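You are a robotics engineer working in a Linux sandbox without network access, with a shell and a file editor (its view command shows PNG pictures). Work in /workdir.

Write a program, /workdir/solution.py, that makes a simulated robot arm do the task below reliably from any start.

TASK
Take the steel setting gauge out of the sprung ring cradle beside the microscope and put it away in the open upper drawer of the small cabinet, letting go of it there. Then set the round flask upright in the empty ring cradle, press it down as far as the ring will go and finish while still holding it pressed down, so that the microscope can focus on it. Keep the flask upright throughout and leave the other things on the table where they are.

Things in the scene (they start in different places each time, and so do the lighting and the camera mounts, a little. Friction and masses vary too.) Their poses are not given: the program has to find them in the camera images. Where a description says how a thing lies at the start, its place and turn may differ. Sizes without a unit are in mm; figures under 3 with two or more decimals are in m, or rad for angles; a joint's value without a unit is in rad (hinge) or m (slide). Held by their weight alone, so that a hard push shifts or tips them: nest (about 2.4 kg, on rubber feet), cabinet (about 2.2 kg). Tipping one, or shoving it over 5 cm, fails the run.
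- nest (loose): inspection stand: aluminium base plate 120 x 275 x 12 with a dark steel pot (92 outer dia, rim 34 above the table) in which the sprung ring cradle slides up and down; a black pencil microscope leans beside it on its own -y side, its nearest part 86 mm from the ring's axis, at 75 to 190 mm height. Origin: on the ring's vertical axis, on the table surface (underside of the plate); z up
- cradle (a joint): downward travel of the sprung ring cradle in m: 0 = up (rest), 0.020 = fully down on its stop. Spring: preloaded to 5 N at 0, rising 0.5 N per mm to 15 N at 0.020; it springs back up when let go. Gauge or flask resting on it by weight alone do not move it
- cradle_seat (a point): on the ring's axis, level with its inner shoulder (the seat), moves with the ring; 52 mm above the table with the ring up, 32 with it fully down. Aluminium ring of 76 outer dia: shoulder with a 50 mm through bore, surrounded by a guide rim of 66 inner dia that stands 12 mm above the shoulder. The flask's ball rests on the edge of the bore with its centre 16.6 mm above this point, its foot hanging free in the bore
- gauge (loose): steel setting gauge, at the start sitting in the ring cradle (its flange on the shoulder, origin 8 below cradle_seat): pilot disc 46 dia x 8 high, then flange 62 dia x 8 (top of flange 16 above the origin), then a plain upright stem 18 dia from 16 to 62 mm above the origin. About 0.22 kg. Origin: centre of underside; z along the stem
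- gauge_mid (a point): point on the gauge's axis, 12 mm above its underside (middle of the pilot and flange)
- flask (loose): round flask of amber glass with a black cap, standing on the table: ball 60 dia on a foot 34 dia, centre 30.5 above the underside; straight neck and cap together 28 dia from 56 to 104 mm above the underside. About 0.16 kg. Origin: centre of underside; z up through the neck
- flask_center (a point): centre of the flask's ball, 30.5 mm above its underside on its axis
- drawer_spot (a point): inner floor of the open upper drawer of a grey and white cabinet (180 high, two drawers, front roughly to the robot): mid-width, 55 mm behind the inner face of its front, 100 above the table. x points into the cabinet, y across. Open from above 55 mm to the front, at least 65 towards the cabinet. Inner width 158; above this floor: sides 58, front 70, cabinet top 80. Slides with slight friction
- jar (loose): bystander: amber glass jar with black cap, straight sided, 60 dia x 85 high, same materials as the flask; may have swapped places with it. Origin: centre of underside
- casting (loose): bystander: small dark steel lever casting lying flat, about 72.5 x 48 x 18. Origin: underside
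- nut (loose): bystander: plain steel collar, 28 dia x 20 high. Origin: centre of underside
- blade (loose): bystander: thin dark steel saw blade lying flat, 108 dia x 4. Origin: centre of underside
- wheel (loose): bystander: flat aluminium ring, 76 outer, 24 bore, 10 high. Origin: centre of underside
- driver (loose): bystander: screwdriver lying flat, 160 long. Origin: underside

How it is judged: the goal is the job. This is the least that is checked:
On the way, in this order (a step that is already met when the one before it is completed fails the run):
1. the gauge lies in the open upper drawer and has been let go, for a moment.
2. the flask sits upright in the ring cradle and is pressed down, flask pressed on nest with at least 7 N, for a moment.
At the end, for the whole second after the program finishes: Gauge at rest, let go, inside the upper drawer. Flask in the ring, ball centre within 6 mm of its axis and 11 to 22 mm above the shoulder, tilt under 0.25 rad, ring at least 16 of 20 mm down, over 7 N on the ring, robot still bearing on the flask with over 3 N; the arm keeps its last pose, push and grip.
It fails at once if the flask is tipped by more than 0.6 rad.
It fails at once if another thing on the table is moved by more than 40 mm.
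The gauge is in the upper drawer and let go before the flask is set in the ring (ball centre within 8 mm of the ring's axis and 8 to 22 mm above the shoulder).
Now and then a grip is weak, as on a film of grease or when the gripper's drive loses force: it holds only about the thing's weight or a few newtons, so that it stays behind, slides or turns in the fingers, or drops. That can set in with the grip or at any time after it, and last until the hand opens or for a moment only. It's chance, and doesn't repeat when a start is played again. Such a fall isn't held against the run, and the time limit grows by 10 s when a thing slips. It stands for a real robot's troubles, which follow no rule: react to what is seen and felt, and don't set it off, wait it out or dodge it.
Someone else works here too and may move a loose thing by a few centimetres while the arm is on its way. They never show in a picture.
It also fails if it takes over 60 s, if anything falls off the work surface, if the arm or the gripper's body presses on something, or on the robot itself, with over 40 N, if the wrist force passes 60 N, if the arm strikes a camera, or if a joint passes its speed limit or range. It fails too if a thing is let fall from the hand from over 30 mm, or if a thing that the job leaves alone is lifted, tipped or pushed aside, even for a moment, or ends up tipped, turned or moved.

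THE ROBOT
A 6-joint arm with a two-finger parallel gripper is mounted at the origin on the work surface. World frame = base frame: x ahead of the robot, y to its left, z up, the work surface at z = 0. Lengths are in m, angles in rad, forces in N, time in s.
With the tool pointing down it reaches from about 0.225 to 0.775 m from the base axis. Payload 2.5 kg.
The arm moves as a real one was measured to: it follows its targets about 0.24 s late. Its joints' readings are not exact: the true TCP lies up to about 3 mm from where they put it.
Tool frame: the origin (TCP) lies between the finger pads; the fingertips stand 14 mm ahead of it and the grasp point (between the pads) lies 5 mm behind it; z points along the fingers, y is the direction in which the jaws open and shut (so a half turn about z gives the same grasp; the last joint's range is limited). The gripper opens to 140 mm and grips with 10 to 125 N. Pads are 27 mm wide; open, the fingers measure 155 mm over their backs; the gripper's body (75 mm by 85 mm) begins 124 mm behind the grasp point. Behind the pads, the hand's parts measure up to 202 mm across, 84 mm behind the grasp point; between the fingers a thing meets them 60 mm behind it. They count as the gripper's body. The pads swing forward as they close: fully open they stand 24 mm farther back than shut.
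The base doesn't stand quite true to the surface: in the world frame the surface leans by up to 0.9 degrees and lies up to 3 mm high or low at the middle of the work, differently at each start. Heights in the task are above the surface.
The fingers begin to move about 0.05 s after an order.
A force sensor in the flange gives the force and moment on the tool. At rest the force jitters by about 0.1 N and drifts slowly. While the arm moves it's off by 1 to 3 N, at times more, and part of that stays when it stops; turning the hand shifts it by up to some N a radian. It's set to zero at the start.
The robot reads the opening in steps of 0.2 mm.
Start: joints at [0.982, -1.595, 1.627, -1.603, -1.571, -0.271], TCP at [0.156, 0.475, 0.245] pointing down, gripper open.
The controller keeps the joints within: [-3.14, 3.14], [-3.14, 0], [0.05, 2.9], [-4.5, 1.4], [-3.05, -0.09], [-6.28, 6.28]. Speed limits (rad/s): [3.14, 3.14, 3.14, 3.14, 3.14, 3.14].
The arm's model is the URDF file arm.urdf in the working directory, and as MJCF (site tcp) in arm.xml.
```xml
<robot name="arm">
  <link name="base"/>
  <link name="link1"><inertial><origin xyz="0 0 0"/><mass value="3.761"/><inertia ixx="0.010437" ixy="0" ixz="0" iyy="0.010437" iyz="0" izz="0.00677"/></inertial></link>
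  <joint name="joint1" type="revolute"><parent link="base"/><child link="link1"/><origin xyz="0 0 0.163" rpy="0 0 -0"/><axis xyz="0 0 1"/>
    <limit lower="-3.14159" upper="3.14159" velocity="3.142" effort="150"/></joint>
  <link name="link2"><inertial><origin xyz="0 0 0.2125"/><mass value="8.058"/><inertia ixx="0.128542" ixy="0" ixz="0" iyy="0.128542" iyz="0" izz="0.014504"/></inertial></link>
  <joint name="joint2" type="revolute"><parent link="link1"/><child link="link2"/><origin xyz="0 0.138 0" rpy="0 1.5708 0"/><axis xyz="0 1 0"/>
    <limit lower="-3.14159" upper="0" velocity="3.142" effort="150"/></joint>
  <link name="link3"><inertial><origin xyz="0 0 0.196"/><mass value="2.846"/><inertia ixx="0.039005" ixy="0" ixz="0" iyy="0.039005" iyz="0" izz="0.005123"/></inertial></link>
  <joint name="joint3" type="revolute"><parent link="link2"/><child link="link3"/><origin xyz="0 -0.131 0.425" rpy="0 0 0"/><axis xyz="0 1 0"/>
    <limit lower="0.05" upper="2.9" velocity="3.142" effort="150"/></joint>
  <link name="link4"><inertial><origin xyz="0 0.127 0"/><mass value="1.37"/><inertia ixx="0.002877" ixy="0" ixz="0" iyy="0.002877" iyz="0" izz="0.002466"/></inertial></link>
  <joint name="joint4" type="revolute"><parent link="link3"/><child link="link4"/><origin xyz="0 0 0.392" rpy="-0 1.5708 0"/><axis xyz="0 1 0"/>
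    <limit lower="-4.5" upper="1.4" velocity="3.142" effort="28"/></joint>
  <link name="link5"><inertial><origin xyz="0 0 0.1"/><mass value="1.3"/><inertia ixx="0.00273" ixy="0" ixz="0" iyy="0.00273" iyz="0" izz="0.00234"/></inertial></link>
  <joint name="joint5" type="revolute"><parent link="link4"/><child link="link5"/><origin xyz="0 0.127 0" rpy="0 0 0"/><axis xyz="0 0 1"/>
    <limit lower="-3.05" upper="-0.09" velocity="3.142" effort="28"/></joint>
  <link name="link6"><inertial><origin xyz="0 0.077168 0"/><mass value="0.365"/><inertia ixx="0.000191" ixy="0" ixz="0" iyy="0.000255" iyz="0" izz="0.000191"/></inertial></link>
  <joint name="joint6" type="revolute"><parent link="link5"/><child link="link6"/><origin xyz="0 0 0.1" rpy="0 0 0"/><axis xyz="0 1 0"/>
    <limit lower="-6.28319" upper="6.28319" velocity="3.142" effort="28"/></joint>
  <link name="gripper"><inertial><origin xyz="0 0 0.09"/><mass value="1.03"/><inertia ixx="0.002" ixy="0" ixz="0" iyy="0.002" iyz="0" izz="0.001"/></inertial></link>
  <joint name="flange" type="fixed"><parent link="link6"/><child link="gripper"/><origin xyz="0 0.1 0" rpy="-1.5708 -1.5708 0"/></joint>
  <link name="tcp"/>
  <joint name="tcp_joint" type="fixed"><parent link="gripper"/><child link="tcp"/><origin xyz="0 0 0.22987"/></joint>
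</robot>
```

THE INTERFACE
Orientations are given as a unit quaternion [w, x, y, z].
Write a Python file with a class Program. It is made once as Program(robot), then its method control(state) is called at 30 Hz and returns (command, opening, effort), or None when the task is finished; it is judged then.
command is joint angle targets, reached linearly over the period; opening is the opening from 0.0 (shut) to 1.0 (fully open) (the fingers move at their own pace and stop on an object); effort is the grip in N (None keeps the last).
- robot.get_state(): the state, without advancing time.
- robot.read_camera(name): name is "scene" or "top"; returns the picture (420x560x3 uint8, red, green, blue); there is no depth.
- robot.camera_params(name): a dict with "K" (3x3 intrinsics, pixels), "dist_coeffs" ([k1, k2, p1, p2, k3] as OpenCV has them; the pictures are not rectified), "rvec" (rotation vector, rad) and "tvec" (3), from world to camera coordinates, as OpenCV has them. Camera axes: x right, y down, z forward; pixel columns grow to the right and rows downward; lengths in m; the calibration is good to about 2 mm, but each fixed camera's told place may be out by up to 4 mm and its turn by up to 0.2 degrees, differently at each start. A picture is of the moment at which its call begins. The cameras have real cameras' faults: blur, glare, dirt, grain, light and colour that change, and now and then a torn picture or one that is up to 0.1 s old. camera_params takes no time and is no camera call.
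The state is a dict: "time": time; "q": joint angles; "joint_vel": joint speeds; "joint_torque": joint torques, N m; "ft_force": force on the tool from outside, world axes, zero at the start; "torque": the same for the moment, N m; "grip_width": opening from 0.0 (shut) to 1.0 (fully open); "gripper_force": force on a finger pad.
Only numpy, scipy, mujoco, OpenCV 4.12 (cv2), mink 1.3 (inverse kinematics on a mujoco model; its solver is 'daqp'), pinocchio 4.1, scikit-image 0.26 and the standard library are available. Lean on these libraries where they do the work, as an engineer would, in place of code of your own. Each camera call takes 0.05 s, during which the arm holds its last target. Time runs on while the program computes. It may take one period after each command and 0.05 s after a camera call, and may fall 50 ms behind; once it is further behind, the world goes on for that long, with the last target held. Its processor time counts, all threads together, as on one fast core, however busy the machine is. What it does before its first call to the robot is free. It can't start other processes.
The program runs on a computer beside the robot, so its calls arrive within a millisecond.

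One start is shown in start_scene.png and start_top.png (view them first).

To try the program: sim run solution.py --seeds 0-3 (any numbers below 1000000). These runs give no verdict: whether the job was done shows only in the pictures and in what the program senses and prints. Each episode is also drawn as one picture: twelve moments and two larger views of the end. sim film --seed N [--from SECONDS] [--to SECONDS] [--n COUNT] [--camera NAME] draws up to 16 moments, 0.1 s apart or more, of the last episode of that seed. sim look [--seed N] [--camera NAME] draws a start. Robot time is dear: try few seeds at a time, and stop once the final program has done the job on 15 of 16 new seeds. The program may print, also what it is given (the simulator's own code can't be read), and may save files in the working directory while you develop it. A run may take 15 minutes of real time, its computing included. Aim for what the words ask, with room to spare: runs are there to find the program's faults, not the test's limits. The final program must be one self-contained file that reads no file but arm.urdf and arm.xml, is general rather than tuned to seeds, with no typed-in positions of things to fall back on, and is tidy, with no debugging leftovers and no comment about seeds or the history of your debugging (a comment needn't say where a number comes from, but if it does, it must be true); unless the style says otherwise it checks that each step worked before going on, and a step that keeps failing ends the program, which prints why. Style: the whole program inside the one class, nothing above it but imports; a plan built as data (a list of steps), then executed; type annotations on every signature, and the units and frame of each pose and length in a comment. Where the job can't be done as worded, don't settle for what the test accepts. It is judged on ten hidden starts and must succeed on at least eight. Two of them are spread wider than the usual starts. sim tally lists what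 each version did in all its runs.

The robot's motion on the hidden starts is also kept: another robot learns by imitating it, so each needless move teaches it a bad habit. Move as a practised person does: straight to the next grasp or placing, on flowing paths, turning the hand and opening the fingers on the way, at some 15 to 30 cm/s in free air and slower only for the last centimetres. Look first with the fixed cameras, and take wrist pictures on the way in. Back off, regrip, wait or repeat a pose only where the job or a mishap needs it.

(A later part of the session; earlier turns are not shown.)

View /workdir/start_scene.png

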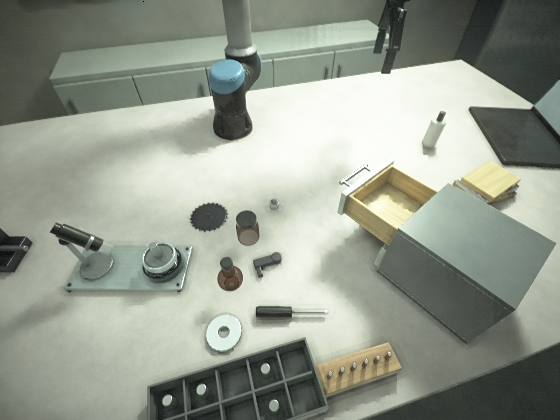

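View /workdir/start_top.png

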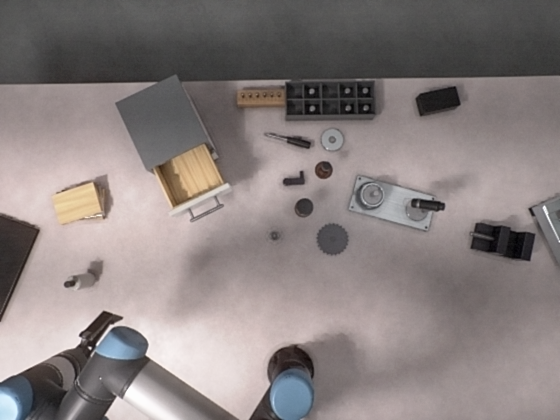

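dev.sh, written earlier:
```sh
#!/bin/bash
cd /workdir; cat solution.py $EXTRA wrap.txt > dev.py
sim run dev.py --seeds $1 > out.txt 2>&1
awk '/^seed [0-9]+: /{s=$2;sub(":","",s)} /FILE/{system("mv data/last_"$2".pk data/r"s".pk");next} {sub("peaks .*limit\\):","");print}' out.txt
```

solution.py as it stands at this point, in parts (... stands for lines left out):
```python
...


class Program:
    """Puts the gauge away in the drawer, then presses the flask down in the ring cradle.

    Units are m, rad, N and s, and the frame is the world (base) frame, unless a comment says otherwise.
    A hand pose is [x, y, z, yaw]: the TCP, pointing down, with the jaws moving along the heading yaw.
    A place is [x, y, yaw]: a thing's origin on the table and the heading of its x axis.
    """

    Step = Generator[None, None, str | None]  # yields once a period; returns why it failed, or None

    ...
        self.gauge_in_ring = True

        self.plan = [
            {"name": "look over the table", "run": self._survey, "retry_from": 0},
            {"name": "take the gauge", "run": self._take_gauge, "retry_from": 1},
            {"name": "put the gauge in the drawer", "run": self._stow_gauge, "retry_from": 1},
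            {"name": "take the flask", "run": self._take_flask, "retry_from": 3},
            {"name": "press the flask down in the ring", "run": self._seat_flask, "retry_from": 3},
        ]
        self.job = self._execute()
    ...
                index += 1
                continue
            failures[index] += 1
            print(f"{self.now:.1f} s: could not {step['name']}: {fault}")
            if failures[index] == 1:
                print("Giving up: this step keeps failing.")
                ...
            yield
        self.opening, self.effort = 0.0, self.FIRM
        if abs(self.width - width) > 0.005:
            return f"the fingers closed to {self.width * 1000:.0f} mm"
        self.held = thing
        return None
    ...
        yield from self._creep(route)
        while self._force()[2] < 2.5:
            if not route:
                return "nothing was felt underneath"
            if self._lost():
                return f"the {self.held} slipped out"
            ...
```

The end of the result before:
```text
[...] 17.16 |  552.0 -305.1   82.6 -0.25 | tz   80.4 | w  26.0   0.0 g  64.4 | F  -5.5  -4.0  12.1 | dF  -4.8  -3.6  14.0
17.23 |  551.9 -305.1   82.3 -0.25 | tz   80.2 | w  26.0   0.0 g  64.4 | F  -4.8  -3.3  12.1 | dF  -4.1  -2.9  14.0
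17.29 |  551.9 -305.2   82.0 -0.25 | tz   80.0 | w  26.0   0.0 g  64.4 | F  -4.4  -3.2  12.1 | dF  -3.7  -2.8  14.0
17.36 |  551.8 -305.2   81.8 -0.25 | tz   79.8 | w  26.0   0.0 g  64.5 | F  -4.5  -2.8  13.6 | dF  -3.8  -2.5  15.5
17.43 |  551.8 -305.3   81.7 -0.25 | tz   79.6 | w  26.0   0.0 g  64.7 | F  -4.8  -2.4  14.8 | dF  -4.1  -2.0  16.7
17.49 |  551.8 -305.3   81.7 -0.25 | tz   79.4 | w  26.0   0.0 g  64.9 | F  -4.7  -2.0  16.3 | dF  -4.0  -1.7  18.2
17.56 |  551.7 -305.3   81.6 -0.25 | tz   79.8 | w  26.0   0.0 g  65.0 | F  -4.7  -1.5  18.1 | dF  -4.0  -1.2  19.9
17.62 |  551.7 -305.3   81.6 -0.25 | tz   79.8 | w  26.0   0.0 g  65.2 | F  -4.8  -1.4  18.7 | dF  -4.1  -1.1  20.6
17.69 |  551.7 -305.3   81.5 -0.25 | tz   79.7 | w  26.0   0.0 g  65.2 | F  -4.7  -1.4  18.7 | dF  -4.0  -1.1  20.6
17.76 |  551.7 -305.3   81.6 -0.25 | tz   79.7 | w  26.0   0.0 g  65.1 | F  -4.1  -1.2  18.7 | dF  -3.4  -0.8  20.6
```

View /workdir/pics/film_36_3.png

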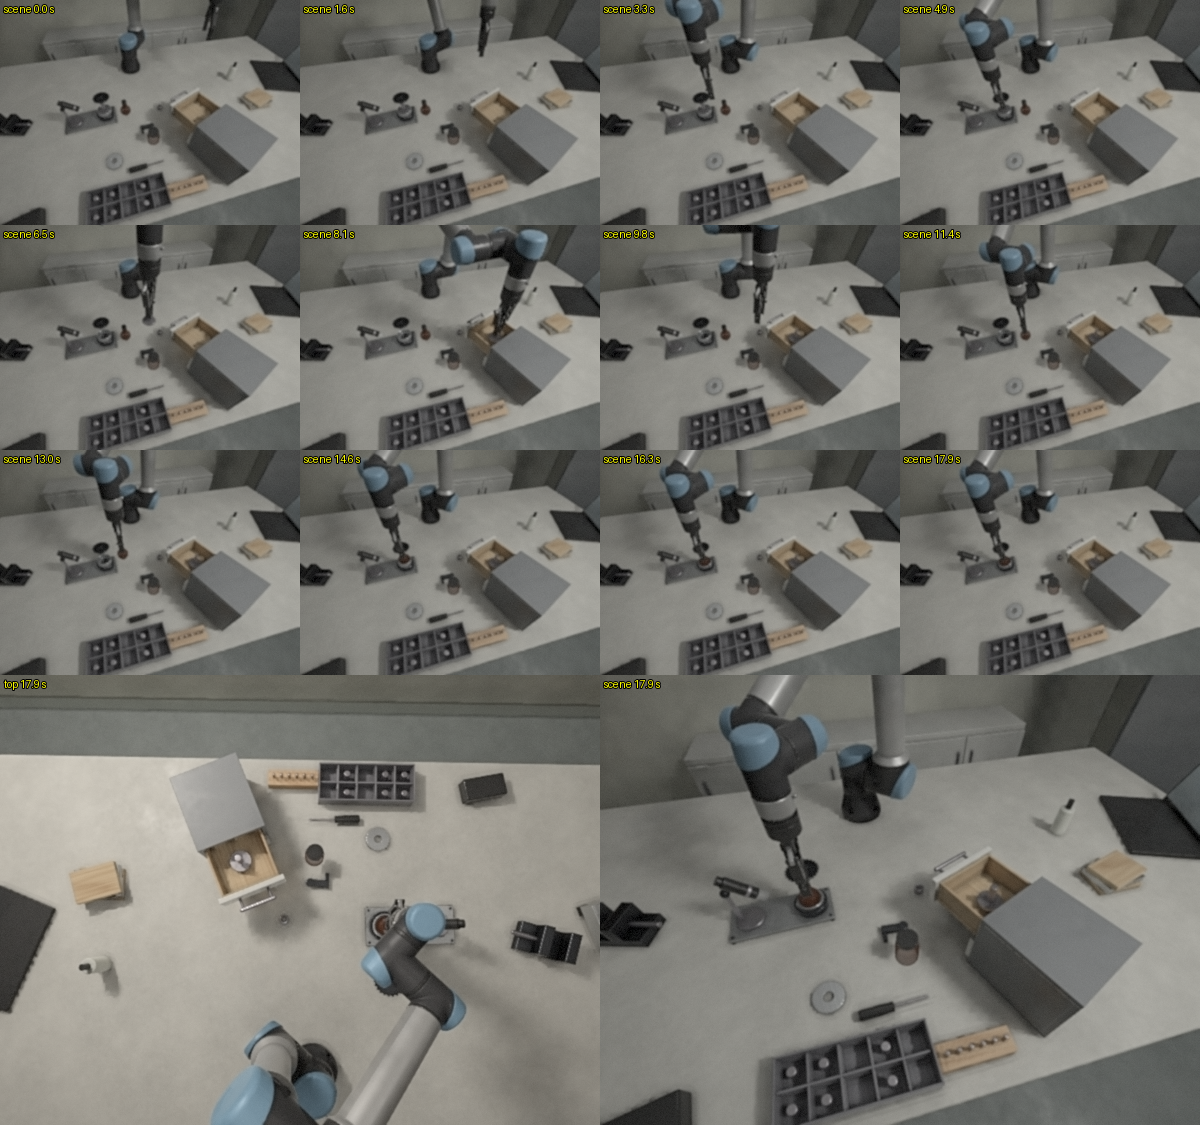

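```bash
cd /workdir; cp solution.py v1.py; cat > solution.py <<'E'
from collections.abc import Generator, Sequence
from typing import Any

import cv2
import mink
import mujoco
import numpy as np
from scipy import ndimage


class Program:
    """Puts the gauge away in the drawer, then presses the flask down in the ring cradle.

    Units are m, rad, N and s, and the frame is the world (base) frame, unless a comment says otherwise.
    A hand pose is [x, y, z, yaw]: the TCP, pointing down, with the jaws moving along the heading yaw.
    A place is [x, y, z, yaw]: a thing's origin and the heading of its x axis. The drawer's origin is
    taken on the table, below the spot where the gauge goes.
    """

    Step = Generator[None, None, str | None]  # yields once a period; returns why it failed, or None
    Views = dict[str, np.ndarray]  # camera name -> feature image
    Fit = tuple[float, np.ndarray]  # outline score (about 0 to 1) and place
    Route = list[tuple[np.ndarray, float]]  # hand poses, each with the speed (m/s) at which to go there

    CAMERAS = ("top", "scene")
    AREA = ((0.20, 0.80), (-0.54, 0.54))  # m, world x and y: the part of the table that is searched
    EDGE, DARK, WARM, COLD = range(4)  # outline marks: any edge, edge with a dark inside, amber or wood, neither
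    SEEN = 0.35  # least outline score that counts as a sighting

    PERIOD, TICK = 1 / 30, 1 / 60  # s: control period, step of the path smoother
    LEAD = 0.13  # s, how far the targets run ahead to offset the arm's lag
    FAST, NEAR = 0.28, 0.10  # m/s: in free air, beside things
    TURN = 1.3  # rad/s, the hand's yaw
    STROKE, TIP = 0.140, 0.014  # m: full opening, fingertips below the TCP
    FIRM, LIGHT = 60.0, 15.0  # N, grips
    PRESS = 22.0  # N, push on the ring, whose spring takes 15 at the stop
    TRIES = 4

    # m: width where gripped, opening on the way in, TCP above the underside when gripped,
    # overall height, largest radius, and underside above the table when in the ring
    PARTS = {"gauge": {"width": 0.018, "open": 0.055, "hold": 0.045, "height": 0.062, "radius": 0.031, "ring": 0.044},
             "lying gauge": {"width": 0.062, "open": 0.095, "hold": 0.028, "height": 0.060, "radius": 0.050},
             "flask": {"width": 0.028, "open": 0.058, "hold": 0.071, "height": 0.104, "radius": 0.030, "ring": 0.038}}
    PLATE, RIM, FLOOR, CABINET = 0.012, 0.064, 0.100, 0.180  # m above the table: plate, ring, drawer floor, cabinet top

    def __init__(self, robot: Any) -> None:
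        cv2.setNumThreads(1)
        self.robot = robot
        model = mujoco.MjModel.from_xml_path("arm.xml")
        self.sensed, self.aimed = mink.Configuration(model), mink.Configuration(model)
        self.task = mink.FrameTask("tcp", "site", position_cost=1.0, orientation_cost=1.0)
        self.limits = [mink.ConfigurationLimit(model)]
        self.window = np.hanning(26)[1:-1] / np.hanning(26).sum()  # rounds the corners of a route
        self.cameras = {name: self._calibration(name) for name in self.CAMERAS}

        self.hand = np.zeros(4)  # measured hand pose
        self._sense(robot.get_state())
        self.aimed.update(self.state["q"])
        self._hold(self.hand)
        self.opening, self.effort = self.STROKE, self.LIGHT  # m, N: ordered
        self.forces = np.zeros((6, 3))  # N, world: latest readings
        self.zero = np.zeros(3)  # N, world: reading without contact

        self.places: dict[str, np.ndarray] = {}
        self.sightings: dict[str, Program.Fit] = {}  # of each thing, by the scene camera alone
        self.unsettled: set[str] = set()  # things seen to have moved at the last look
        self.first_views: Program.Views = {}
        self.bias = np.zeros(4)  # m, world: where the arm feels things, less where the cameras see them
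        self.in_ring: str | None = "gauge"
        self.gauge = "gauge"  # or "lying gauge"
        self.mislaid = False  # the part at hand is not where it was thought to be
        self.held: str | None = None
        self.gripped_at = self.hand  # hand pose
        self.sag = 0.0  # m, how far the held part may have slid down in the fingers

        self.plan = [
            {"name": "look over the table", "run": self._survey, "retry_from": 0},
            {"name": "take the gauge", "run": self._take_gauge, "retry_from": 1},
            {"name": "put the gauge in the drawer", "run": self._stow_gauge, "retry_from": 1},
            {"name": "take the flask", "run": self._take_flask, "retry_from": 3},
            {"name": "press the flask down in the ring", "run": self._seat_flask, "retry_from": 3},
        ]
        self.job = self._execute()

    def control(self, state: dict[str, Any]) -> tuple[np.ndarray, float, float] | None:
        self._sense(state)
        self.forces = np.vstack([self.forces[1:], state["ft_force"]])
        try:
            next(self.job)
        except StopIteration:
            return None
        return self._joints(self.target), float(np.clip(self.opening / self.STROKE, 0, 1)), self.effort

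    def _execute(self) -> Step:
        """Runs the plan; a failed step sends it back to that step's retry_from."""
        index, failures = 0, [0] * len(self.plan)
        while index < len(self.plan):
            step = self.plan[index]
            fault = yield from step["run"]()
            if fault is None:
                index += 1
                continue
            failures[index] += 1
            print(f"{self.now:.1f} s: could not {step['name']}: {fault}")
            if failures[index] == self.TRIES:
                print(f"Giving up after {self.TRIES} tries to {step['name']}.")
                return fault
            index = step["retry_from"]
        print(f"{self.now:.1f} s: done, pressing with {self._force()[2]:.0f} N")
        return None

    # ------------------------------------------------------------------ steps of the plan

    def _survey(self) -> Step:
        self.first_views = self._views()
        unseen = [thing for thing in ("nest", "drawer", "flask", "jar") if not self._locate(thing, self.first_views)]
        yield
        self._hold(self.point)
        unseen = [thing for thing in unseen if thing != "jar"]
        return f"the {unseen[0]} is not to be seen" if unseen else None

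    def _take_gauge(self) -> Step:
        if self.mislaid and (fault := (yield from self._seek_gauge())):
            return fault
        if self.held or self._gauge_stowed():
            return None
        part = self.PARTS[self.gauge]
        self.opening = part["open"]
        if fault := (yield from self._travel(self.gauge, part["hold"], enter=0.045)):
            self.mislaid = True
            return fault
        if fault := (yield from self._grip(self.gauge)):
            return fault
        return None

    def _stow_gauge(self) -> Step:
        if self._gauge_stowed():
            return None
        height = self.FLOOR + self.PARTS[self.gauge]["hold"]  # m, TCP above the table with the gauge set down
        if fault := (yield from self._travel("drawer", height + 0.016, enter=0.03, leave=0.035, stop=False)):
            return fault
        if fault := (yield from self._touch(height - 0.025, 0.018)):
            return fault
        print("floor", round(self.hand[2] - height, 4))
        self._hold(np.r_[self.point[:2], self.hand[2] + 0.001, self.point[3]])
        if self.hand[2] > height + self.sag + 0.025:
            return "the gauge came down on something above the drawer's floor"
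        return (yield from self._release())

    def _take_flask(self) -> Step:
        if self.mislaid and (fault := (yield from self._seek_flask())):
            return fault
        if self.held:
            return None
        part = self.PARTS["flask"]
        self.opening = part["open"]
        if fault := (yield from self._travel("flask", part["hold"] + 0.012, enter=0.045, leave=0.03, stop=False)):
            self.mislaid = True
            return fault
        # The fingers close loosely round the neck and come to rest on the ball,
        # so that the push on the ring does not rely on friction.
        self.opening = part["width"] + 0.005
        if fault := (yield from self._touch(self._place("flask")[2] + part["hold"] - 0.016, 0.018)):
            self.mislaid = True
            return fault
        print("ball", round(self.hand[2], 4))
        self._hold(np.r_[self.point[:2], self.hand[2] + 0.0015, self.point[3]])
        return (yield from self._grip("flask"))

    def _seat_flask(self) -> Step:
        height = self.PARTS["flask"]["ring"] + self.PARTS["flask"]["hold"]  # m, TCP above the table at first touch
        if self.in_ring != "flask":
            if fault := (yield from self._travel("nest", height + 0.018, enter=0.027, leave=0.025, stop=False)):
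                return fault
            if fault := (yield from self._touch(height - 0.025, 0.035)):
                return fault
        first = self.hand[2]
        self._hold(np.r_[self.point[:2], self.hand[2] - 0.003, self.point[3]])
        deadline, steady, on_stop = self.now + 7, 0, False
        while steady < 6:
            force = self._force()
            on_stop = force[2] > (12 if on_stop else 18.5)
            # The spring's force tells how near the stop is; on the stop the push is only trimmed.
            sink = 0.00008 * (self.PRESS - force[2]) if on_stop else np.clip(0.006 * (14.5 - force[2]), 0.003, 0.035)
            give = np.clip((0.0002 if on_stop else 0.001) * self._deadband(force[:2], 1.5), -0.007, 0.007)
            self._drift(np.r_[give, -sink, 0])
            steady = steady + 1 if abs(force[2] - self.PRESS) < 3 else 0
            if self.now > deadline or self.hand[2] < height - 0.04:
                self._hold(self.hand)
                self.in_ring = "flask"
                yield from self._release()
                return "the push does not settle on the ring's stop"
            yield
        print("seat", np.round([first - height, first - self.hand[2], *(self.hand - self._place("nest"))[:2]], 4), self._force().round(1))
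        return None

    # ------------------------------------------------------------------ mishaps

    def _gauge_stowed(self) -> bool:
        return not self.held and self.gauge in self.places and self.places[self.gauge][2] == self.FLOOR

    def _over(self, pose: np.ndarray) -> bool:
        return bool(np.linalg.norm(self.hand[:2] - pose[:2]) < 0.012)

    def _mind_grip(self) -> Step:
        """Reacts when the held part is gone, or when the grip is weak while the part can still be put back."""
        if not self.held:
            return None
        part = self.held
        if self.width < self.PARTS[part]["width"] - 0.006:
            self.held = None
            if "ring" in self.PARTS[part] and self._over(self._place("nest")):
                self.in_ring = part
            else:
                self.mislaid = not self._over(self.gripped_at)
            self._hold(self.hand)
            return f"the {part} slipped out"
        if self.now > self.firm_from and self.state["gripper_force"] < self.FIRM / 2:
            self.sag = self.PARTS[part]["height"] - self.PARTS[part]["hold"] + self.TIP - 0.005
        return None

    def _look_afresh(self) -> Generator[None, None, Views]:
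        """Draws the hand back out of the cameras' way and finds the stand and the drawer again."""
        if self.width < self.opening - 0.005:
            yield from self._release()
        back = self.point[:2] * 0.28 / np.linalg.norm(self.point[:2])
        route = self._route(np.r_[back, 0.24, self.point[3]], 0.0, self.point[2] + 0.03)
        while route or np.linalg.norm(self.hand[:2] - back) > 0.005:
            self._advance(route)
            yield
        views = self._views()
        for thing in ("nest", "drawer", "jar"):
            self._locate(thing, views)
        return views

    def _seek_gauge(self) -> Step:
        return "todo"
        yield

    def _seek_flask(self) -> Step:
        return "todo"
        yield

    # ------------------------------------------------------------------ hand

    def _grip(self, part: str) -> Step:
        """Closes lightly, giving way along the jaws until the part is centred, then grips firmly."""
        width = self.PARTS[part]["width"]
        jaws = np.array([np.cos(self.point[3]), np.sin(self.point[3]), 0, 0])
        if part != "flask":
            self._tare()
        self.effort = self.LIGHT
        deadline, steady = self.now + 1.6, 0
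        while steady < 2 and self.now < deadline and self.width > width - 0.006:
            self.opening = max(0.0, self.opening - (0.15 if self.opening > width + 0.014 else 0.05) * self.PERIOD)
            side = self._force() @ jaws[:3]
            self._drift(jaws * np.clip(0.001 * self._deadband(side, 0.7), -0.015, 0.015))
            steady = steady + 1 if self.state["gripper_force"] > 4 and abs(side) < 2.5 else 0
            yield
        if abs(self.width - width) > 0.006:
            self.mislaid = True
            return f"the fingers closed to {self.width * 1000:.0f} mm"
        if self.in_ring == "gauge":
            self.bias += jaws * (jaws @ (self.hand - self._place("nest")))
            self.in_ring = None
        self._hold(self.point)
        self.opening, self.effort, self.firm_from = 0.0, self.FIRM, self.now + 0.15
        self.held, self.gripped_at, self.sag = part, self.hand, 0.0
        return None

    def _release(self) -> Step:
        width, deadline = self.width, self.now + 1.0
        self.held, self.opening, self.sag = None, width + 0.035, 0.0
        while self.width < width + 0.008:
            if self.now > deadline:
                return "the fingers do not open"
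            yield
        return None

    def _tare(self) -> None:
        self.zero = self.forces.mean(axis=0)

    def _force(self) -> np.ndarray:
        return self.state["ft_force"] - self.zero

    @staticmethod
    def _deadband(value: np.ndarray, band: float) -> np.ndarray:
        return value - np.clip(value, -band, band)

    # ------------------------------------------------------------------ motion

    def _sense(self, state: dict[str, Any]) -> None:
        self.state, self.now, self.width = state, state["time"], state["grip_width"] * self.STROKE
        self.sensed.update(state["q"])
        tcp = self.sensed.get_transform_frame_to_world("tcp", "site").as_matrix()
        turned = (np.arctan2(tcp[1, 1], tcp[0, 1]) - self.hand[3] + np.pi) % (2 * np.pi) - np.pi
        self.hand = np.r_[tcp[:3, 3], self.hand[3] + turned]

    def _joints(self, pose: np.ndarray) -> np.ndarray:
        c, s = np.cos(pose[3]), np.sin(pose[3])
        turn = mink.SO3.from_matrix(np.array([[-s, c, 0], [c, s, 0], [0, 0, -1]]))
        self.task.set_target(mink.SE3.from_rotation_and_translation(turn, pose[:3]))
        for _ in range(3):
            step = mink.solve_ik(self.aimed, [self.task], 1.0, "daqp", damping=1e-6, limits=self.limits)
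            self.aimed.integrate_inplace(step, 1.0)
        return self.aimed.q.copy()

    def _hold(self, pose: np.ndarray) -> None:
        """Stops at a hand pose. The point runs along routes; the target is its smoothed trail."""
        self.point, self.target, self.clock = pose.copy(), pose.copy(), self.now
        self.trail = np.tile(pose, (len(self.window) + 1, 1))

    def _drift(self, velocity: np.ndarray) -> None:
        """Moves for one period at a velocity (m/s, rad/s; world), without smoothing."""
        self._hold(self.point + velocity * self.PERIOD)
        self.target = self.point + self.LEAD * velocity

    def _advance(self, route: Route, ahead: float = 0.0) -> None:
        """Moves along a route, using it up, until the end of this period plus ahead (s)."""
        self.clock = max(self.clock, self.now - 0.1)
        while self.clock < self.now + self.PERIOD + ahead - self.TICK / 2:
            self.clock += self.TICK
            left = self.TICK
            while route and left > 0:
                gap = route[0][0] - self.point
                need = max(np.linalg.norm(gap[:3]) / route[0][1], abs(gap[3]) / self.TURN)
                self.point = route.pop(0)[0] if need <= left else self.point + gap * left / need
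                left -= need
            self.trail = np.vstack([self.trail[1:], self.point])
        before, smooth = self.window @ self.trail[:-1], self.window @ self.trail[1:]
        self.target = smooth + self.LEAD * (smooth - before) / self.TICK

    def _travel(self, thing: str, height: float, enter: float, leave: float = 0.0, stop: bool = True) -> Step:
        """Takes the TCP to a height above a thing's origin, watching the scene on the way.

        The first `leave` and last `enter` metres are vertical. Unless it is to stop, it
        returns with the hand still sinking, 12 mm short, for the next move to flow on.
        """
        clear, started, next_look = self.point[2] + leave, self.now, self.now + 0.3
        goal, sag = self._goal(thing, height), self.sag
        route = self._route(goal, enter, clear)
        while route or np.linalg.norm(self.hand[:3] - goal[:3]) > (0.0015 if stop else 0.03):
            look = self.now >= next_look
            self._advance(route, self.TICK if look else 0.0)
            yield
            if fault := (yield from self._mind_grip()):
                return fault
            if self.now > started + 0.6 and np.linalg.norm(self.forces[-1] - self.forces[0]) > 10:
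                self._hold(self.hand + [0, 0, 0.003, 0])
                return "the hand bumped into something"
            if self.now > started + 12:
                return f"the {thing} is out of reach"
            shift = self._watch() if look else 0.0
            next_look = self.now + 0.3 if look else next_look
            if shift > 0.008 or self.sag != sag:
                goal, sag = self._goal(thing, height), self.sag
                route = self._route(goal, enter, clear)
            elif shift:
                nudge = np.r_[(self._place(thing) - goal)[:2], 0, 0]
                goal, route = goal + nudge, [(pose + nudge, speed) for pose, speed in route or [(goal, self.NEAR)]]
        return None

    def _touch(self, lowest: float, speed: float) -> Step:
        """Sinks at a speed (m/s) until something is felt underneath, at most to the TCP height lowest."""
        route, top = [(np.r_[self.point[:2], lowest, self.point[3]], speed)], self.point[2]
        while True:
            if self.hand[2] > top + 0.001:
                self.zero = np.median(self.forces, axis=0)
            if self._force()[2] > (2.5 if self.hand[2] < top else 6.0):
                return None
            if fault := (yield from self._mind_grip()):
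                return fault
            if not route:
                return "nothing was felt underneath"
            self._advance(route)
            yield

    def _place(self, thing: str) -> np.ndarray:
        """Where the arm will find a thing."""
        if thing == self.in_ring:
            return self.places["nest"] + self.bias + [0, 0, self.PARTS[thing]["ring"], 0]
        return self.places[thing] + self.bias

    def _goal(self, thing: str, height: float) -> np.ndarray:
        """The hand pose at a height above a thing, with the jaws turned to keep clear of what is around."""
        goal = self._place(thing) + [0, 0, height + self.sag, 0]
        if thing in ("drawer", "lying gauge"):
            goal[3] += np.pi / 2
        elif thing not in ("nest", self.in_ring):
            turns = np.radians(np.arange(-90, 90, 10))
            poses = np.c_[np.tile(goal[:3] - [0, 0, 0.02], (len(turns), 1)), self.places["nest"][3] + turns]
            gaps, needs = self._clearances(poses, skip=thing)
            room = np.where(needs > poses[:, 2, None], gaps, np.inf).min(axis=1)
            goal[3] = poses[np.argmax(np.minimum(room, 0.018) - 0.004 * np.abs(turns)), 3]
        goal[3] = self.point[3] + (goal[3] - self.point[3] + np.pi / 2) % np.pi - np.pi / 2
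        return goal

    def _route(self, goal: np.ndarray, enter: float, clear: float) -> Route:
        """Up to the height clear, straight across in the lowest arch that passes over everything, and down."""
        start, margin = self.point, 0.02  # m
        if np.linalg.norm(goal[:2] - start[:2]) < 0.005:
            return [(goal, self.NEAR)]
        share = np.linspace(0, 1, 41)
        poses = start + share[:, None] * (goal - start)
        gaps, needs = self._clearances(poses)
        least = np.where(gaps < margin, needs, 0.0).max(axis=1) + margin
        least[0], least[-1] = max(least[0], clear, start[2]), max(least[-1], goal[2] + enter)
        poses[:, 2], knots = least, [0]
        while (i := knots[-1]) < len(share) - 1:
            slopes = (least[i + 1:] - least[i]) / (share[i + 1:] - share[i])
            knots.append(i + 1 + int(slopes.argmax()))
        return [(np.r_[start[:2], max(clear, start[2]), start[3]], self.NEAR), *((poses[i], self.FAST) for i in knots),
                (goal + [0, 0, enter, 0], self.FAST), (goal, self.NEAR)]

    def _clearances(self, poses: np.ndarray, skip: str | None = None) -> tuple[np.ndarray, np.ndarray]:
        """For each pair of a hand part and an obstacle point: their level distance at each pose,
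        and the TCP height at which that part would pass over the point."""
        def block(thing: str, xs: tuple[float, float], ys: tuple[float, float], top: float) -> np.ndarray:
            x, y = np.meshgrid(*(np.linspace(a, b, 2 + int((b - a) / 0.025)) for a, b in (xs, ys)))
            return self._posed(np.c_[x.ravel(), y.ravel(), np.full(x.size, top)], self._place(thing))

        def disc(thing: str, radius: float, top: float) -> np.ndarray:
            return self._posed(self._arc((0, 0, top), radius, 16, self.EDGE)[:, :3], self._place(thing))

        # m, in each thing's frame: cabinet with drawer and handle, microscope, ring, jar, loose parts
        tops = [block("drawer", (-0.115, 0.33), (-0.10, 0.10), self.CABINET),
                block("nest", (-0.02, 0.02), (-0.20, -0.086), 0.190), disc("nest", 0.040, self.RIM)]
        tops += [disc("jar", 0.030, 0.085)] if "jar" in self.places else []
        tops += [disc(name, 0.025, part["height"]) for name, part in self.PARTS.items()
                 if name not in (self.held, skip) and (name in self.places or name == self.in_ring)]
        points = np.vstack(tops)
        # m, tool frame: half length along the jaws, half width, underside above the TCP (fingers, links, body, load)
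        boxes = [(self.opening / 2 + 0.02, 0.014, -self.TIP), (0.065 + 0.26 * self.opening, 0.022, 0.045), (0.045, 0.045, 0.11)]
        if self.held:
            part = self.PARTS[self.held]
            boxes.append((part["radius"], part["radius"], -part["hold"] - self.sag))
        dx, dy = (points[:, i] - poses[:, i, None] for i in range(2))
        c, s = np.cos(poses[:, 3:]), np.sin(poses[:, 3:])
        along, across = np.abs(dx * c + dy * s), np.abs(dy * c - dx * s)
        return (np.hstack([np.maximum(along - length, across - width) for length, width, _ in boxes]),
                np.hstack([points[:, 2] - underside for _, _, underside in boxes]))

    # ------------------------------------------------------------------ vision

    def _calibration(self, name: str) -> dict[str, Any]:
        given = self.robot.camera_params(name)
        turn, lens = cv2.Rodrigues(given["rvec"])[0], given["K"]
        return {"eye": -turn.T @ given["tvec"],  # m, world
                "matrix": lens @ np.c_[turn, given["tvec"]],  # world to rectified pixels
                "maps": cv2.initUndistortRectifyMap(lens, given["dist_coeffs"], None, lens, (560, 420), cv2.CV_16SC2)}

    def _view(self, name: str, shots: int) -> np.ndarray:
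        """A rectified feature image: edge direction (x, y; near unit length on an edge) and warmth of colour."""
        rgb = np.mean([self.robot.read_camera(name) for _ in range(shots)], axis=0, dtype=np.float32)
        rgb = cv2.remap(rgb, *self.cameras[name]["maps"], cv2.INTER_LINEAR, borderMode=cv2.BORDER_REPLICATE)
        log = cv2.log(cv2.GaussianBlur(rgb, (0, 0), 0.7) + 12)
        grey = cv2.transform(log, np.array([[0.2, 0.5, 0.3]]))
        gx, gy = cv2.Sobel(grey, -1, 1, 0, scale=1 / 8), cv2.Sobel(grey, -1, 0, 1, scale=1 / 8)
        strength = cv2.sqrt(gx * gx + gy * gy + 0.04 ** 2)
        warm = log[..., 0] - log[..., 2]
        small = cv2.resize(warm, None, fx=1 / 8, fy=1 / 8, interpolation=cv2.INTER_AREA)
        cast = cv2.medianBlur(np.clip(small * 100 + 128, 0, 255).astype(np.uint8), 25).astype(np.float32)
        warm -= (cv2.resize(cast, warm.shape[::-1]) - 128) / 100
        return cv2.merge([gx / strength, gy / strength, np.clip(warm / 0.3, 0, 1)])

    def _views(self) -> Views:
        return {name: self._view(name, 2) for name in self.CAMERAS}

    def _locate(self, thing: str, views: Views) -> bool:
        """Searches the whole table for a thing and notes its place if it is seen."""
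        top = {"top": views["top"]}
        if thing == "nest":
            rings = [self._search("ring", views, place, 0.008, 0.004) for place in self._candidates("ring", top, 0.005, 10)]
            fits = [self._search(thing, top, place, 0.004, 0.004, np.arange(-np.pi, np.pi, 0.08))
                    for _, place in self._ranked(rings)[:3]]
        elif thing == "drawer":
            fits = [self._search(thing, top, place, 0.04, 0.005, np.arange(-0.96, 0.97, 0.08))
                    for place in self._candidates(thing, top, 0.015, 3)]
        else:
            fits = [self._search(thing, views, place, 0.012, 0.004) for place in self._candidates(thing, top, 0.005, 12)]
        fits = [fit for fit in fits if not self._taken(thing, fit[1])] or fits
        score, place = self._search(thing, views, self._ranked(fits)[0][1], 0.012, 0.004, self._turns(thing, 0.02))
        if score > self.SEEN:
            self._settle(thing, views, place)
        return score > self.SEEN

    def _taken(self, thing: str, place: np.ndarray) -> bool:
        """Whether the flask would be mistaken for the jar at this place, or the jar for the flask."""
        other = self.places.get({"flask": "jar", "jar": "flask"}.get(thing, ""))
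        return other is not None and bool(np.linalg.norm(other[:2] - place[:2]) < 0.04)

    def _settle(self, thing: str, views: Views, place: np.ndarray) -> None:
        """Fits a thing closely in each view and notes the point nearest to both sight lines and to its support."""
        fits = {name: self._search(thing, {name: view}, place, 0.015, 0.001) for name, view in views.items()}
        weight = np.diag([0.0, 0.0, 1.5])
        total = weight @ place[:3]
        for name, (_, seen) in fits.items():
            ray = self.cameras[name]["eye"] - seen[:3]
            across = np.eye(3) - np.outer(ray, ray) / (ray @ ray)
            weight, total = weight + across, total + across @ seen[:3]
        self.places[thing], self.sightings[thing] = np.r_[np.linalg.solve(weight, total)[:2], place[2:]], fits["scene"]

    def _watch(self) -> float:
        """Takes a scene picture, follows things that have been moved and returns the largest shift (m)."""
        views, largest = {"scene": self._view("scene", 1)}, 0.0
        self._sense(self.robot.get_state())
        for thing, (usual, last) in list(self.sightings.items()):
            if thing in (self.held, self.in_ring):
                continue
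            stayed = self._search(thing, views, last, 0.002, 0.002)[0]
            if stayed > 0.8 * usual and thing not in self.unsettled:
                continue
            place = self._search(thing, views, last, 0.06, 0.004, self._turns(thing, 0.08))[1]
            score, place = self._search(thing, views, place, 0.006, 0.001, self._turns(thing, 0.02))
            shift = float(np.linalg.norm(place[:2] - last[:2]))
            moved = score > stayed + 0.12 and not self._taken(thing, place)
            if score > max(self.SEEN, 0.6 * usual) and (moved or thing in self.unsettled):
                print("moved", round(self.now, 2), thing, np.round([usual, stayed, score], 2), np.round((place - last) * 1000), self.hand.round(3))
                self.places[thing], self.sightings[thing] = self.places[thing] + place - last, (usual, place)
                (self.unsettled.add if moved else self.unsettled.discard)(thing)
                largest = max(largest, shift)
        return largest

    @staticmethod
    def _turns(thing: str, step: float) -> np.ndarray:
        """Changes of heading (rad) worth trying: none for a round thing."""
        return np.arange(-3, 4) * step if thing in ("nest", "drawer", "lying gauge") else np.zeros(1)

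    @staticmethod
    def _ranked(fits: list[Fit]) -> list[Fit]:
        return [fits[i] for i in np.argsort([-score for score, _ in fits])]

    @staticmethod
    def _grid(span: float, step: float) -> np.ndarray:
        """A square of level shifts (m, world) up to span each way."""
        ticks = np.arange(-round(span / step), round(span / step) + 1) * step
        return np.stack(np.meshgrid(ticks, ticks, indexing="ij"), axis=-1)

    def _candidates(self, thing: str, views: Views, step: float, count: int) -> list[np.ndarray]:
        """The places on the table, facing away from the robot, where the top view is most like a thing."""
        tile, peaks = 0.12, []  # m
        grid = self._grid(tile / 2, step)
        for x in np.arange(self.AREA[0][0] + tile / 2, self.AREA[0][1], tile):
            for y in np.arange(self.AREA[1][0] + tile / 2, self.AREA[1][1], tile):
                place = np.array([x, y, 0.0, np.arctan2(y, x)])
                scores = self._match(thing, "top", views["top"], place, grid)
                best = scores == ndimage.maximum_filter(scores, 9)
                peaks += [(score, place + [*shift, 0, 0]) for score, shift in zip(scores[best], grid[best])]
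        return [place for _, place in self._ranked(peaks)[:count]]

    def _search(self, thing: str, views: Views, place: np.ndarray, span: float, step: float,
                turns: Sequence[float] = (0.0,)) -> Fit:
        """The best fit near a place. A second view may disagree with the first by one step."""
        grid, fits = self._grid(span, step), []
        for turn in turns:
            first, *others = (self._match(thing, name, view, place + [0, 0, 0, turn], grid) for name, view in views.items())
            scores = np.mean([first, *(ndimage.maximum_filter(other, 3) for other in others)], axis=0)
            fits.append((float(scores.max()), place + np.r_[grid.reshape(-1, 2)[scores.argmax()], 0, turn]))
        return self._ranked(fits)[0]

    def _match(self, thing: str, name: str, view: np.ndarray, place: np.ndarray, grid: np.ndarray) -> np.ndarray:
        """How well a thing's outline lies on a view, for each shift of its place."""
        matrix, heading = self.cameras[name]["matrix"], place * [0, 0, 0, 1]
        ray = self._posed(self.cameras[name]["eye"] - place[:3], -heading)
        outline = self._outline(thing, ray / np.linalg.norm(ray))
        mark = outline[:, 6]
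        base = self._posed(outline[:, :3], place) @ matrix[:, :3].T + matrix[:, 3]
        onward = base + 0.002 * self._posed(outline[:, 3:6], heading) @ matrix[:, :3].T
        tangent = onward[:, :2] / onward[:, 2:] - base[:, :2] / base[:, 2:]
        tx, ty = (tangent / np.linalg.norm(tangent, axis=1, keepdims=True)).astype(np.float32).T[..., None]
        base, offset = base.astype(np.float32), (grid.reshape(-1, 2) @ matrix[:, :2].T).astype(np.float32)
        u, v, w = (base[:, i, None] + offset[:, i] for i in range(3))
        gx, gy, warm = cv2.split(cv2.remap(view, u / w, v / w, cv2.INTER_LINEAR))
        outward, askew = gy * tx - gx * ty, np.abs(gx * tx + gy * ty)
        edges = np.abs(outward[mark == self.EDGE]).sum(0) + outward[mark == self.DARK].sum(0) - 0.7 * askew[mark <= self.DARK].sum(0)
        colour = warm[mark == self.WARM].sum(0) - warm[mark == self.COLD].sum(0)
        return (edges + colour).reshape(grid.shape[:2]) / len(outline)

    @staticmethod
    def _posed(points: np.ndarray, place: np.ndarray) -> np.ndarray:
        """Points taken from a thing's frame to the world."""
        c, s = np.cos(place[3]), np.sin(place[3])
        return points @ np.array([[c, s, 0], [-s, c, 0], [0, 0, 1]]) + place[:3]

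    @staticmethod
    def _line(start: Sequence[float], end: Sequence[float], count: int, mark: int) -> np.ndarray:
        span, share = np.subtract(end, start), (np.arange(count)[:, None] + 0.5) / count
        return np.c_[start + share * span, np.tile(span / np.linalg.norm(span), (count, 1)), np.full(count, mark)]

    @staticmethod
    def _arc(centre: Sequence[float], radius: float, count: int, mark: int,
             u: Sequence[float] = (1, 0, 0), v: Sequence[float] = (0, 1, 0), half: float = np.pi) -> np.ndarray:
        """An arc in the plane of the unit vectors u and v, reaching half (rad) to either side of u."""
        angle = ((np.arange(count)[:, None] + 0.5) / count * 2 - 1) * half
        c, s = np.cos(angle), np.sin(angle)
        return np.c_[centre + radius * (c * u + s * v), c * v - s * u, np.full(count, mark)]

    def _outline(self, thing: str, ray: np.ndarray) -> np.ndarray:
        """What shows of a thing from the direction ray, as rows of point (m), tangent and mark, in its frame.

        The figures below are in mm, in the thing's frame.
        """
        line, arc = self._line, self._arc
        edge, dark, warm, cold = self.EDGE, self.DARK, self.WARM, self.COLD
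        z = np.array([0.0, 0.0, 1.0])
        near = np.r_[ray[:2], 0] / np.linalg.norm(ray[:2])
        side = np.array([-near[1], near[0], 0])
        steep = ray[2] > 0.9

        def walls(radius: float, low: float, high: float, count: int) -> list[np.ndarray]:
            return [] if steep else [line(radius * side + low * z, radius * side + high * z, count, dark),
                                     line(-radius * side + high * z, -radius * side + low * z, count, dark)]

        if thing == "flask":
            down = np.cross(side, ray)
            marks = [arc(30.5 * z, 30, 24, dark, down, side, np.pi if steep else 2.5), arc(30.5 * z, 22, 8, warm, down, side, 2.0),
                     arc(104 * z, 14, 8, dark, -near, -side, np.pi if steep else 1.6), *walls(14, 66, 102, 4)]
        elif thing == "jar":
            marks = [arc(85 * z, 27, 16, dark, -near, -side, 1.6), arc(0 * z, 30, 12, dark, near, side, 1.6),
                     arc(85 * z, 18, 6, cold), *walls(30, 3, 68, 5)]
        elif thing in ("ring", "nest"):
            marks = [arc(64 * z, 38, 16, edge), arc(64 * z, 33, 12, edge), arc(12 * z, 46, 12, dark, near, side, 1.6),
                     *([arc(34 * z, 46, 8, dark, -near, -side, 1.6)] if steep else walls(46, 14, 34, 2))]
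            if thing == "nest":  # also the plate, its four screws and the microscope's barrel
                corners = [(60, 53, 12), (-60, 53, 12), (-60, -222, 12), (60, -222, 12)]
                marks += [line(corners[i - 1], corners[i], count, edge) for i, count in enumerate((8, 4, 8, 3))]
                marks += [arc((x, y, 13), 4.5, 4, dark) for x in (-50, 50) for y in (43, -212)]
                lens, tail = np.array([0, -118, 113]), np.array([0, -172, 163])
                girth = np.cross(tail - lens, ray)
                girth *= 15 / np.linalg.norm(girth)
                marks += [line(lens + girth, tail + girth, 6, dark), line(tail - girth, lens - girth, 6, dark)]
        else:  # the drawer's white front, handle and wooden inside, and the cabinet's top
            marks = [line((x, -95, 170), (x, 95, 170), 10, edge) for x in (-65, -77)]
            marks += [line((-111, -50, 140), (-111, 50, 140), 5, edge), line((-56, -70, 158), (-56, 70, 158), 6, warm),
                      line((-73, -80, 170), (-73, 80, 170), 6, cold), line((120, -80, 180), (120, 80, 180), 5, cold),
                      line((-55, 97, 158), (45, 97, 158), 4, cold)]
            for s in (-1, 1):
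                marks += [line((-60, 85 * s, 158), (50, 85 * s, 158), 8, edge), line((-77, 95 * s, 170), (-65, 95 * s, 170), 2, edge),
                          line((100, 99 * s, 180), (280, 99 * s, 180), 8, edge),
                          line((-55, 76 * s, 158), (45, 76 * s, 158), 5, warm), line((-55, 35 * s, 158), (45, 35 * s, 158), 3, warm)]
        return np.vstack(marks) * [1e-3, 1e-3, 1e-3, 1, 1, 1, 1]
E
sed -i 's/wk=wk&np.roll(h,3)/wk=wk\&np.roll(h,3)\&(L[:,0]>0)/' wrap.txt
./dev.sh 8-19 | grep -v drawn
```

```text
seed 8: ran (1.86 s, 0.29 s of it while the program computed)
   {'wrist_N': 0.32, 'joint_speed': 0.0}
  printed:
    Traceback (most recent call last):
      File "/workdir/dev.py", line 656, in control
        try: out=super().control(st)
                 ~~~~~~~~~~~~~~~^^^^
      File "/workdir/dev.py", line 89, in control
        next(self.job)
        ~~~~^^^^^^^^^^
      File "/workdir/dev.py", line 99, in _execute
        fault = yield from step["run"]()
                ^^^^^^^^^^^^^^^^^^^^^^^^
      File "/workdir/dev.py", line 129, in _take_gauge
        if fault := (yield from self._travel(self.gauge, part["hold"], enter=0.045)):
                     ^^^^^^^^^^^^^^^^^^^^^^^^^^^^^^^^^^^^^^^^^^^^^^^^^^^^^^^^^^^^^^
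      File "/workdir/dev.py", line 346, in _travel
        if fault := (yield from self._mind_grip()):
                     ^^^^^^^^^^^^^^^^^^^^^^^^^^^^
    TypeError: 'NoneType' object is not iterable
    
seed 9: ran (1.85 s, 0.28 s of it while the program computed)
   {'wrist_N': 0.33, 'joint_speed': 0.0}
  printed:
    Traceback (most recent call last):
      File "/workdir/dev.py", line 656, in control
        try: out=super().control(st)
                 ~~~~~~~~~~~~~~~^^^^
      File "/workdir/dev.py", line 89, in control
        next(self.job)
        ~~~~^^^^^^^^^^
      File "/workdir/dev.py", line 99, in _execute
        fault = yield from step["run"]()
                ^^^^^^^^^^^^^^^^^^^^^^^^
      File "/workdir/dev.py", line 129, in _take_gauge
        if fault := (yield from self._travel(self.gauge, part["hold"], enter=0.045)):
                     ^^^^^^^^^^^^^^^^^^^^^^^^^^^^^^^^^^^^^^^^^^^^^^^^^^^^^^^^^^^^^^
      File "/workdir/dev.py", line 346, in _travel
        if fault := (yield from self._mind_grip()):
                     ^^^^^^^^^^^^^^^^^^^^^^^^^^^^
    TypeError: 'NoneType' object is not iterable
    
seed 10: ran (1.85 s, 0.28 s of it while the program computed)
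   {'wrist_N': 0.33, 'joint_speed': 0.0}
  printed:
    Traceback (most recent call last):
      File "/workdir/dev.py", line 656, in control
        try: out=super().control(st)
                 ~~~~~~~~~~~~~~~^^^^
      File "/workdir/dev.py", line 89, in control
        next(self.job)
        ~~~~^^^^^^^^^^
      File "/workdir/dev.py", line 99, in _execute
        fault = yield from step["run"]()
                ^^^^^^^^^^^^^^^^^^^^^^^^
      File "/workdir/dev.py", line 129, in _take_gauge
        if fault := (yield from self._travel(self.gauge, part["hold"], enter=0.045)):
                     ^^^^^^^^^^^^^^^^^^^^^^^^^^^^^^^^^^^^^^^^^^^^^^^^^^^^^^^^^^^^^^
      File "/workdir/dev.py", line 346, in _travel
        if fault := (yield from self._mind_grip()):
                     ^^^^^^^^^^^^^^^^^^^^^^^^^^^^
    TypeError: 'NoneType' object is not iterable
    
seed 11: ran (1.87 s, 0.3 s of it while the program computed)
   {'wrist_N': 0.33, 'joint_speed': 0.0}
  printed:
    Traceback (most recent call last):
      File "/workdir/dev.py", line 656, in control
        try: out=super().control(st)
                 ~~~~~~~~~~~~~~~^^^^
      File "/workdir/dev.py", line 89, in control
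        next(self.job)
        ~~~~^^^^^^^^^^
      File "/workdir/dev.py", line 99, in _execute
        fault = yield from step["run"]()
                ^^^^^^^^^^^^^^^^^^^^^^^^
      File "/workdir/dev.py", line 129, in _take_gauge
        if fault := (yield from self._travel(self.gauge, part["hold"], enter=0.045)):
                     ^^^^^^^^^^^^^^^^^^^^^^^^^^^^^^^^^^^^^^^^^^^^^^^^^^^^^^^^^^^^^^
      File "/workdir/dev.py", line 346, in _travel
        if fault := (yield from self._mind_grip()):
                     ^^^^^^^^^^^^^^^^^^^^^^^^^^^^
    TypeError: 'NoneType' object is not iterable
    
seed 12: ran (1.85 s, 0.28 s of it while the program computed)
   {'wrist_N': 0.33, 'joint_speed': 0.0}
  printed:
    Traceback (most recent call last):
      File "/workdir/dev.py", line 656, in control
        try: out=super().control(st)
                 ~~~~~~~~~~~~~~~^^^^
      File "/workdir/dev.py", line 89, in control
        next(self.job)
        ~~~~^^^^^^^^^^
      File "/workdir/dev.py", line 99, in _execute
        fault = yield from step["run"]()
                ^^^^^^^^^^^^^^^^^^^^^^^^
      File "/workdir/dev.py", line 129, in _take_gauge
        if fault := (yield from self._travel(self.gauge, part["hold"], enter=0.045)):
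                     ^^^^^^^^^^^^^^^^^^^^^^^^^^^^^^^^^^^^^^^^^^^^^^^^^^^^^^^^^^^^^^
      File "/workdir/dev.py", line 346, in _travel
        if fault := (yield from self._mind_grip()):
                     ^^^^^^^^^^^^^^^^^^^^^^^^^^^^
    TypeError: 'NoneType' object is not iterable
    
seed 13: ran (1.84 s, 0.28 s of it while the program computed)
   {'wrist_N': 0.32, 'joint_speed': 0.0}
  printed:
    Traceback (most recent call last):
      File "/workdir/dev.py", line 656, in control
        try: out=super().control(st)
                 ~~~~~~~~~~~~~~~^^^^
      File "/workdir/dev.py", line 89, in control
        next(self.job)
        ~~~~^^^^^^^^^^
      File "/workdir/dev.py", line 99, in _execute
        fault = yield from step["run"]()
                ^^^^^^^^^^^^^^^^^^^^^^^^
      File "/workdir/dev.py", line 129, in _take_gauge
        if fault := (yield from self._travel(self.gauge, part["hold"], enter=0.045)):
                     ^^^^^^^^^^^^^^^^^^^^^^^^^^^^^^^^^^^^^^^^^^^^^^^^^^^^^^^^^^^^^^
      File "/workdir/dev.py", line 346, in _travel
        if fault := (yield from self._mind_grip()):
                     ^^^^^^^^^^^^^^^^^^^^^^^^^^^^
    TypeError: 'NoneType' object is not iterable
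    
seed 14: ran (1.85 s, 0.28 s of it while the program computed)
   {'wrist_N': 0.32, 'joint_speed': 0.0}
  printed:
    Traceback (most recent call last):
      File "/workdir/dev.py", line 656, in control
        try: out=super().control(st)
                 ~~~~~~~~~~~~~~~^^^^
      File "/workdir/dev.py", line 89, in control
        next(self.job)
        ~~~~^^^^^^^^^^
      File "/workdir/dev.py", line 99, in _execute
        fault = yield from step["run"]()
                ^^^^^^^^^^^^^^^^^^^^^^^^
      File "/workdir/dev.py", line 129, in _take_gauge
        if fault := (yield from self._travel(self.gauge, part["hold"], enter=0.045)):
                     ^^^^^^^^^^^^^^^^^^^^^^^^^^^^^^^^^^^^^^^^^^^^^^^^^^^^^^^^^^^^^^
      File "/workdir/dev.py", line 346, in _travel
        if fault := (yield from self._mind_grip()):
                     ^^^^^^^^^^^^^^^^^^^^^^^^^^^^
    TypeError: 'NoneType' object is not iterable
    
seed 15: ran (1.85 s, 0.28 s of it while the program computed)
   {'wrist_N': 0.33, 'joint_speed': 0.0}
  printed:
    Traceback (most recent call last):
      File "/workdir/dev.py", line 656, in control
        try: out=super().control(st)
                 ~~~~~~~~~~~~~~~^^^^
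      File "/workdir/dev.py", line 89, in control
        next(self.job)
        ~~~~^^^^^^^^^^
      File "/workdir/dev.py", line 99, in _execute
        fault = yield from step["run"]()
                ^^^^^^^^^^^^^^^^^^^^^^^^
      File "/workdir/dev.py", line 129, in _take_gauge
        if fault := (yield from self._travel(self.gauge, part["hold"], enter=0.045)):
                     ^^^^^^^^^^^^^^^^^^^^^^^^^^^^^^^^^^^^^^^^^^^^^^^^^^^^^^^^^^^^^^
      File "/workdir/dev.py", line 346, in _travel
        if fault := (yield from self._mind_grip()):
                     ^^^^^^^^^^^^^^^^^^^^^^^^^^^^
    TypeError: 'NoneType' object is not iterable
    
seed 16: ran (1.84 s, 0.28 s of it while the program computed)
   {'wrist_N': 0.32, 'joint_speed': 0.0}
  printed:
    Traceback (most recent call last):
      File "/workdir/dev.py", line 656, in control
        try: out=super().control(st)
                 ~~~~~~~~~~~~~~~^^^^
      File "/workdir/dev.py", line 89, in control
        next(self.job)
        ~~~~^^^^^^^^^^
      File "/workdir/dev.py", line 99, in _execute
        fault = yield from step["run"]()
                ^^^^^^^^^^^^^^^^^^^^^^^^
      File "/workdir/dev.py", line 129, in _take_gauge
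        if fault := (yield from self._travel(self.gauge, part["hold"], enter=0.045)):
                     ^^^^^^^^^^^^^^^^^^^^^^^^^^^^^^^^^^^^^^^^^^^^^^^^^^^^^^^^^^^^^^
      File "/workdir/dev.py", line 346, in _travel
        if fault := (yield from self._mind_grip()):
                     ^^^^^^^^^^^^^^^^^^^^^^^^^^^^
    TypeError: 'NoneType' object is not iterable
    
seed 17: ran (1.83 s, 0.27 s of it while the program computed)
   {'wrist_N': 0.32, 'joint_speed': 0.0}
  printed:
    Traceback (most recent call last):
      File "/workdir/dev.py", line 656, in control
        try: out=super().control(st)
                 ~~~~~~~~~~~~~~~^^^^
      File "/workdir/dev.py", line 89, in control
        next(self.job)
        ~~~~^^^^^^^^^^
      File "/workdir/dev.py", line 99, in _execute
        fault = yield from step["run"]()
                ^^^^^^^^^^^^^^^^^^^^^^^^
      File "/workdir/dev.py", line 129, in _take_gauge
        if fault := (yield from self._travel(self.gauge, part["hold"], enter=0.045)):
                     ^^^^^^^^^^^^^^^^^^^^^^^^^^^^^^^^^^^^^^^^^^^^^^^^^^^^^^^^^^^^^^
      File "/workdir/dev.py", line 346, in _travel
        if fault := (yield from self._mind_grip()):
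                     ^^^^^^^^^^^^^^^^^^^^^^^^^^^^
    TypeError: 'NoneType' object is not iterable
    
seed 18: ran (1.83 s, 0.27 s of it while the program computed)
   {'wrist_N': 0.33, 'joint_speed': 0.0}
  printed:
    Traceback (most recent call last):
      File "/workdir/dev.py", line 656, in control
        try: out=super().control(st)
                 ~~~~~~~~~~~~~~~^^^^
      File "/workdir/dev.py", line 89, in control
        next(self.job)
        ~~~~^^^^^^^^^^
      File "/workdir/dev.py", line 99, in _execute
        fault = yield from step["run"]()
                ^^^^^^^^^^^^^^^^^^^^^^^^
      File "/workdir/dev.py", line 129, in _take_gauge
        if fault := (yield from self._travel(self.gauge, part["hold"], enter=0.045)):
                     ^^^^^^^^^^^^^^^^^^^^^^^^^^^^^^^^^^^^^^^^^^^^^^^^^^^^^^^^^^^^^^
      File "/workdir/dev.py", line 346, in _travel
        if fault := (yield from self._mind_grip()):
                     ^^^^^^^^^^^^^^^^^^^^^^^^^^^^
    TypeError: 'NoneType' object is not iterable
    
seed 19: ran (1.87 s, 0.3 s of it while the program computed)
   {'wrist_N': 0.33, 'joint_speed': 0.0}
  printed:
    Traceback (most recent call last):
      File "/workdir/dev.py", line 656, in control
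        try: out=super().control(st)
                 ~~~~~~~~~~~~~~~^^^^
      File "/workdir/dev.py", line 89, in control
        next(self.job)
        ~~~~^^^^^^^^^^
      File "/workdir/dev.py", line 99, in _execute
        fault = yield from step["run"]()
                ^^^^^^^^^^^^^^^^^^^^^^^^
      File "/workdir/dev.py", line 129, in _take_gauge
        if fault := (yield from self._travel(self.gauge, part["hold"], enter=0.045)):
                     ^^^^^^^^^^^^^^^^^^^^^^^^^^^^^^^^^^^^^^^^^^^^^^^^^^^^^^^^^^^^^^
      File "/workdir/dev.py", line 346, in _travel
        if fault := (yield from self._mind_grip()):
                     ^^^^^^^^^^^^^^^^^^^^^^^^^^^^
    TypeError: 'NoneType' object is not iterable
    
12 run
```

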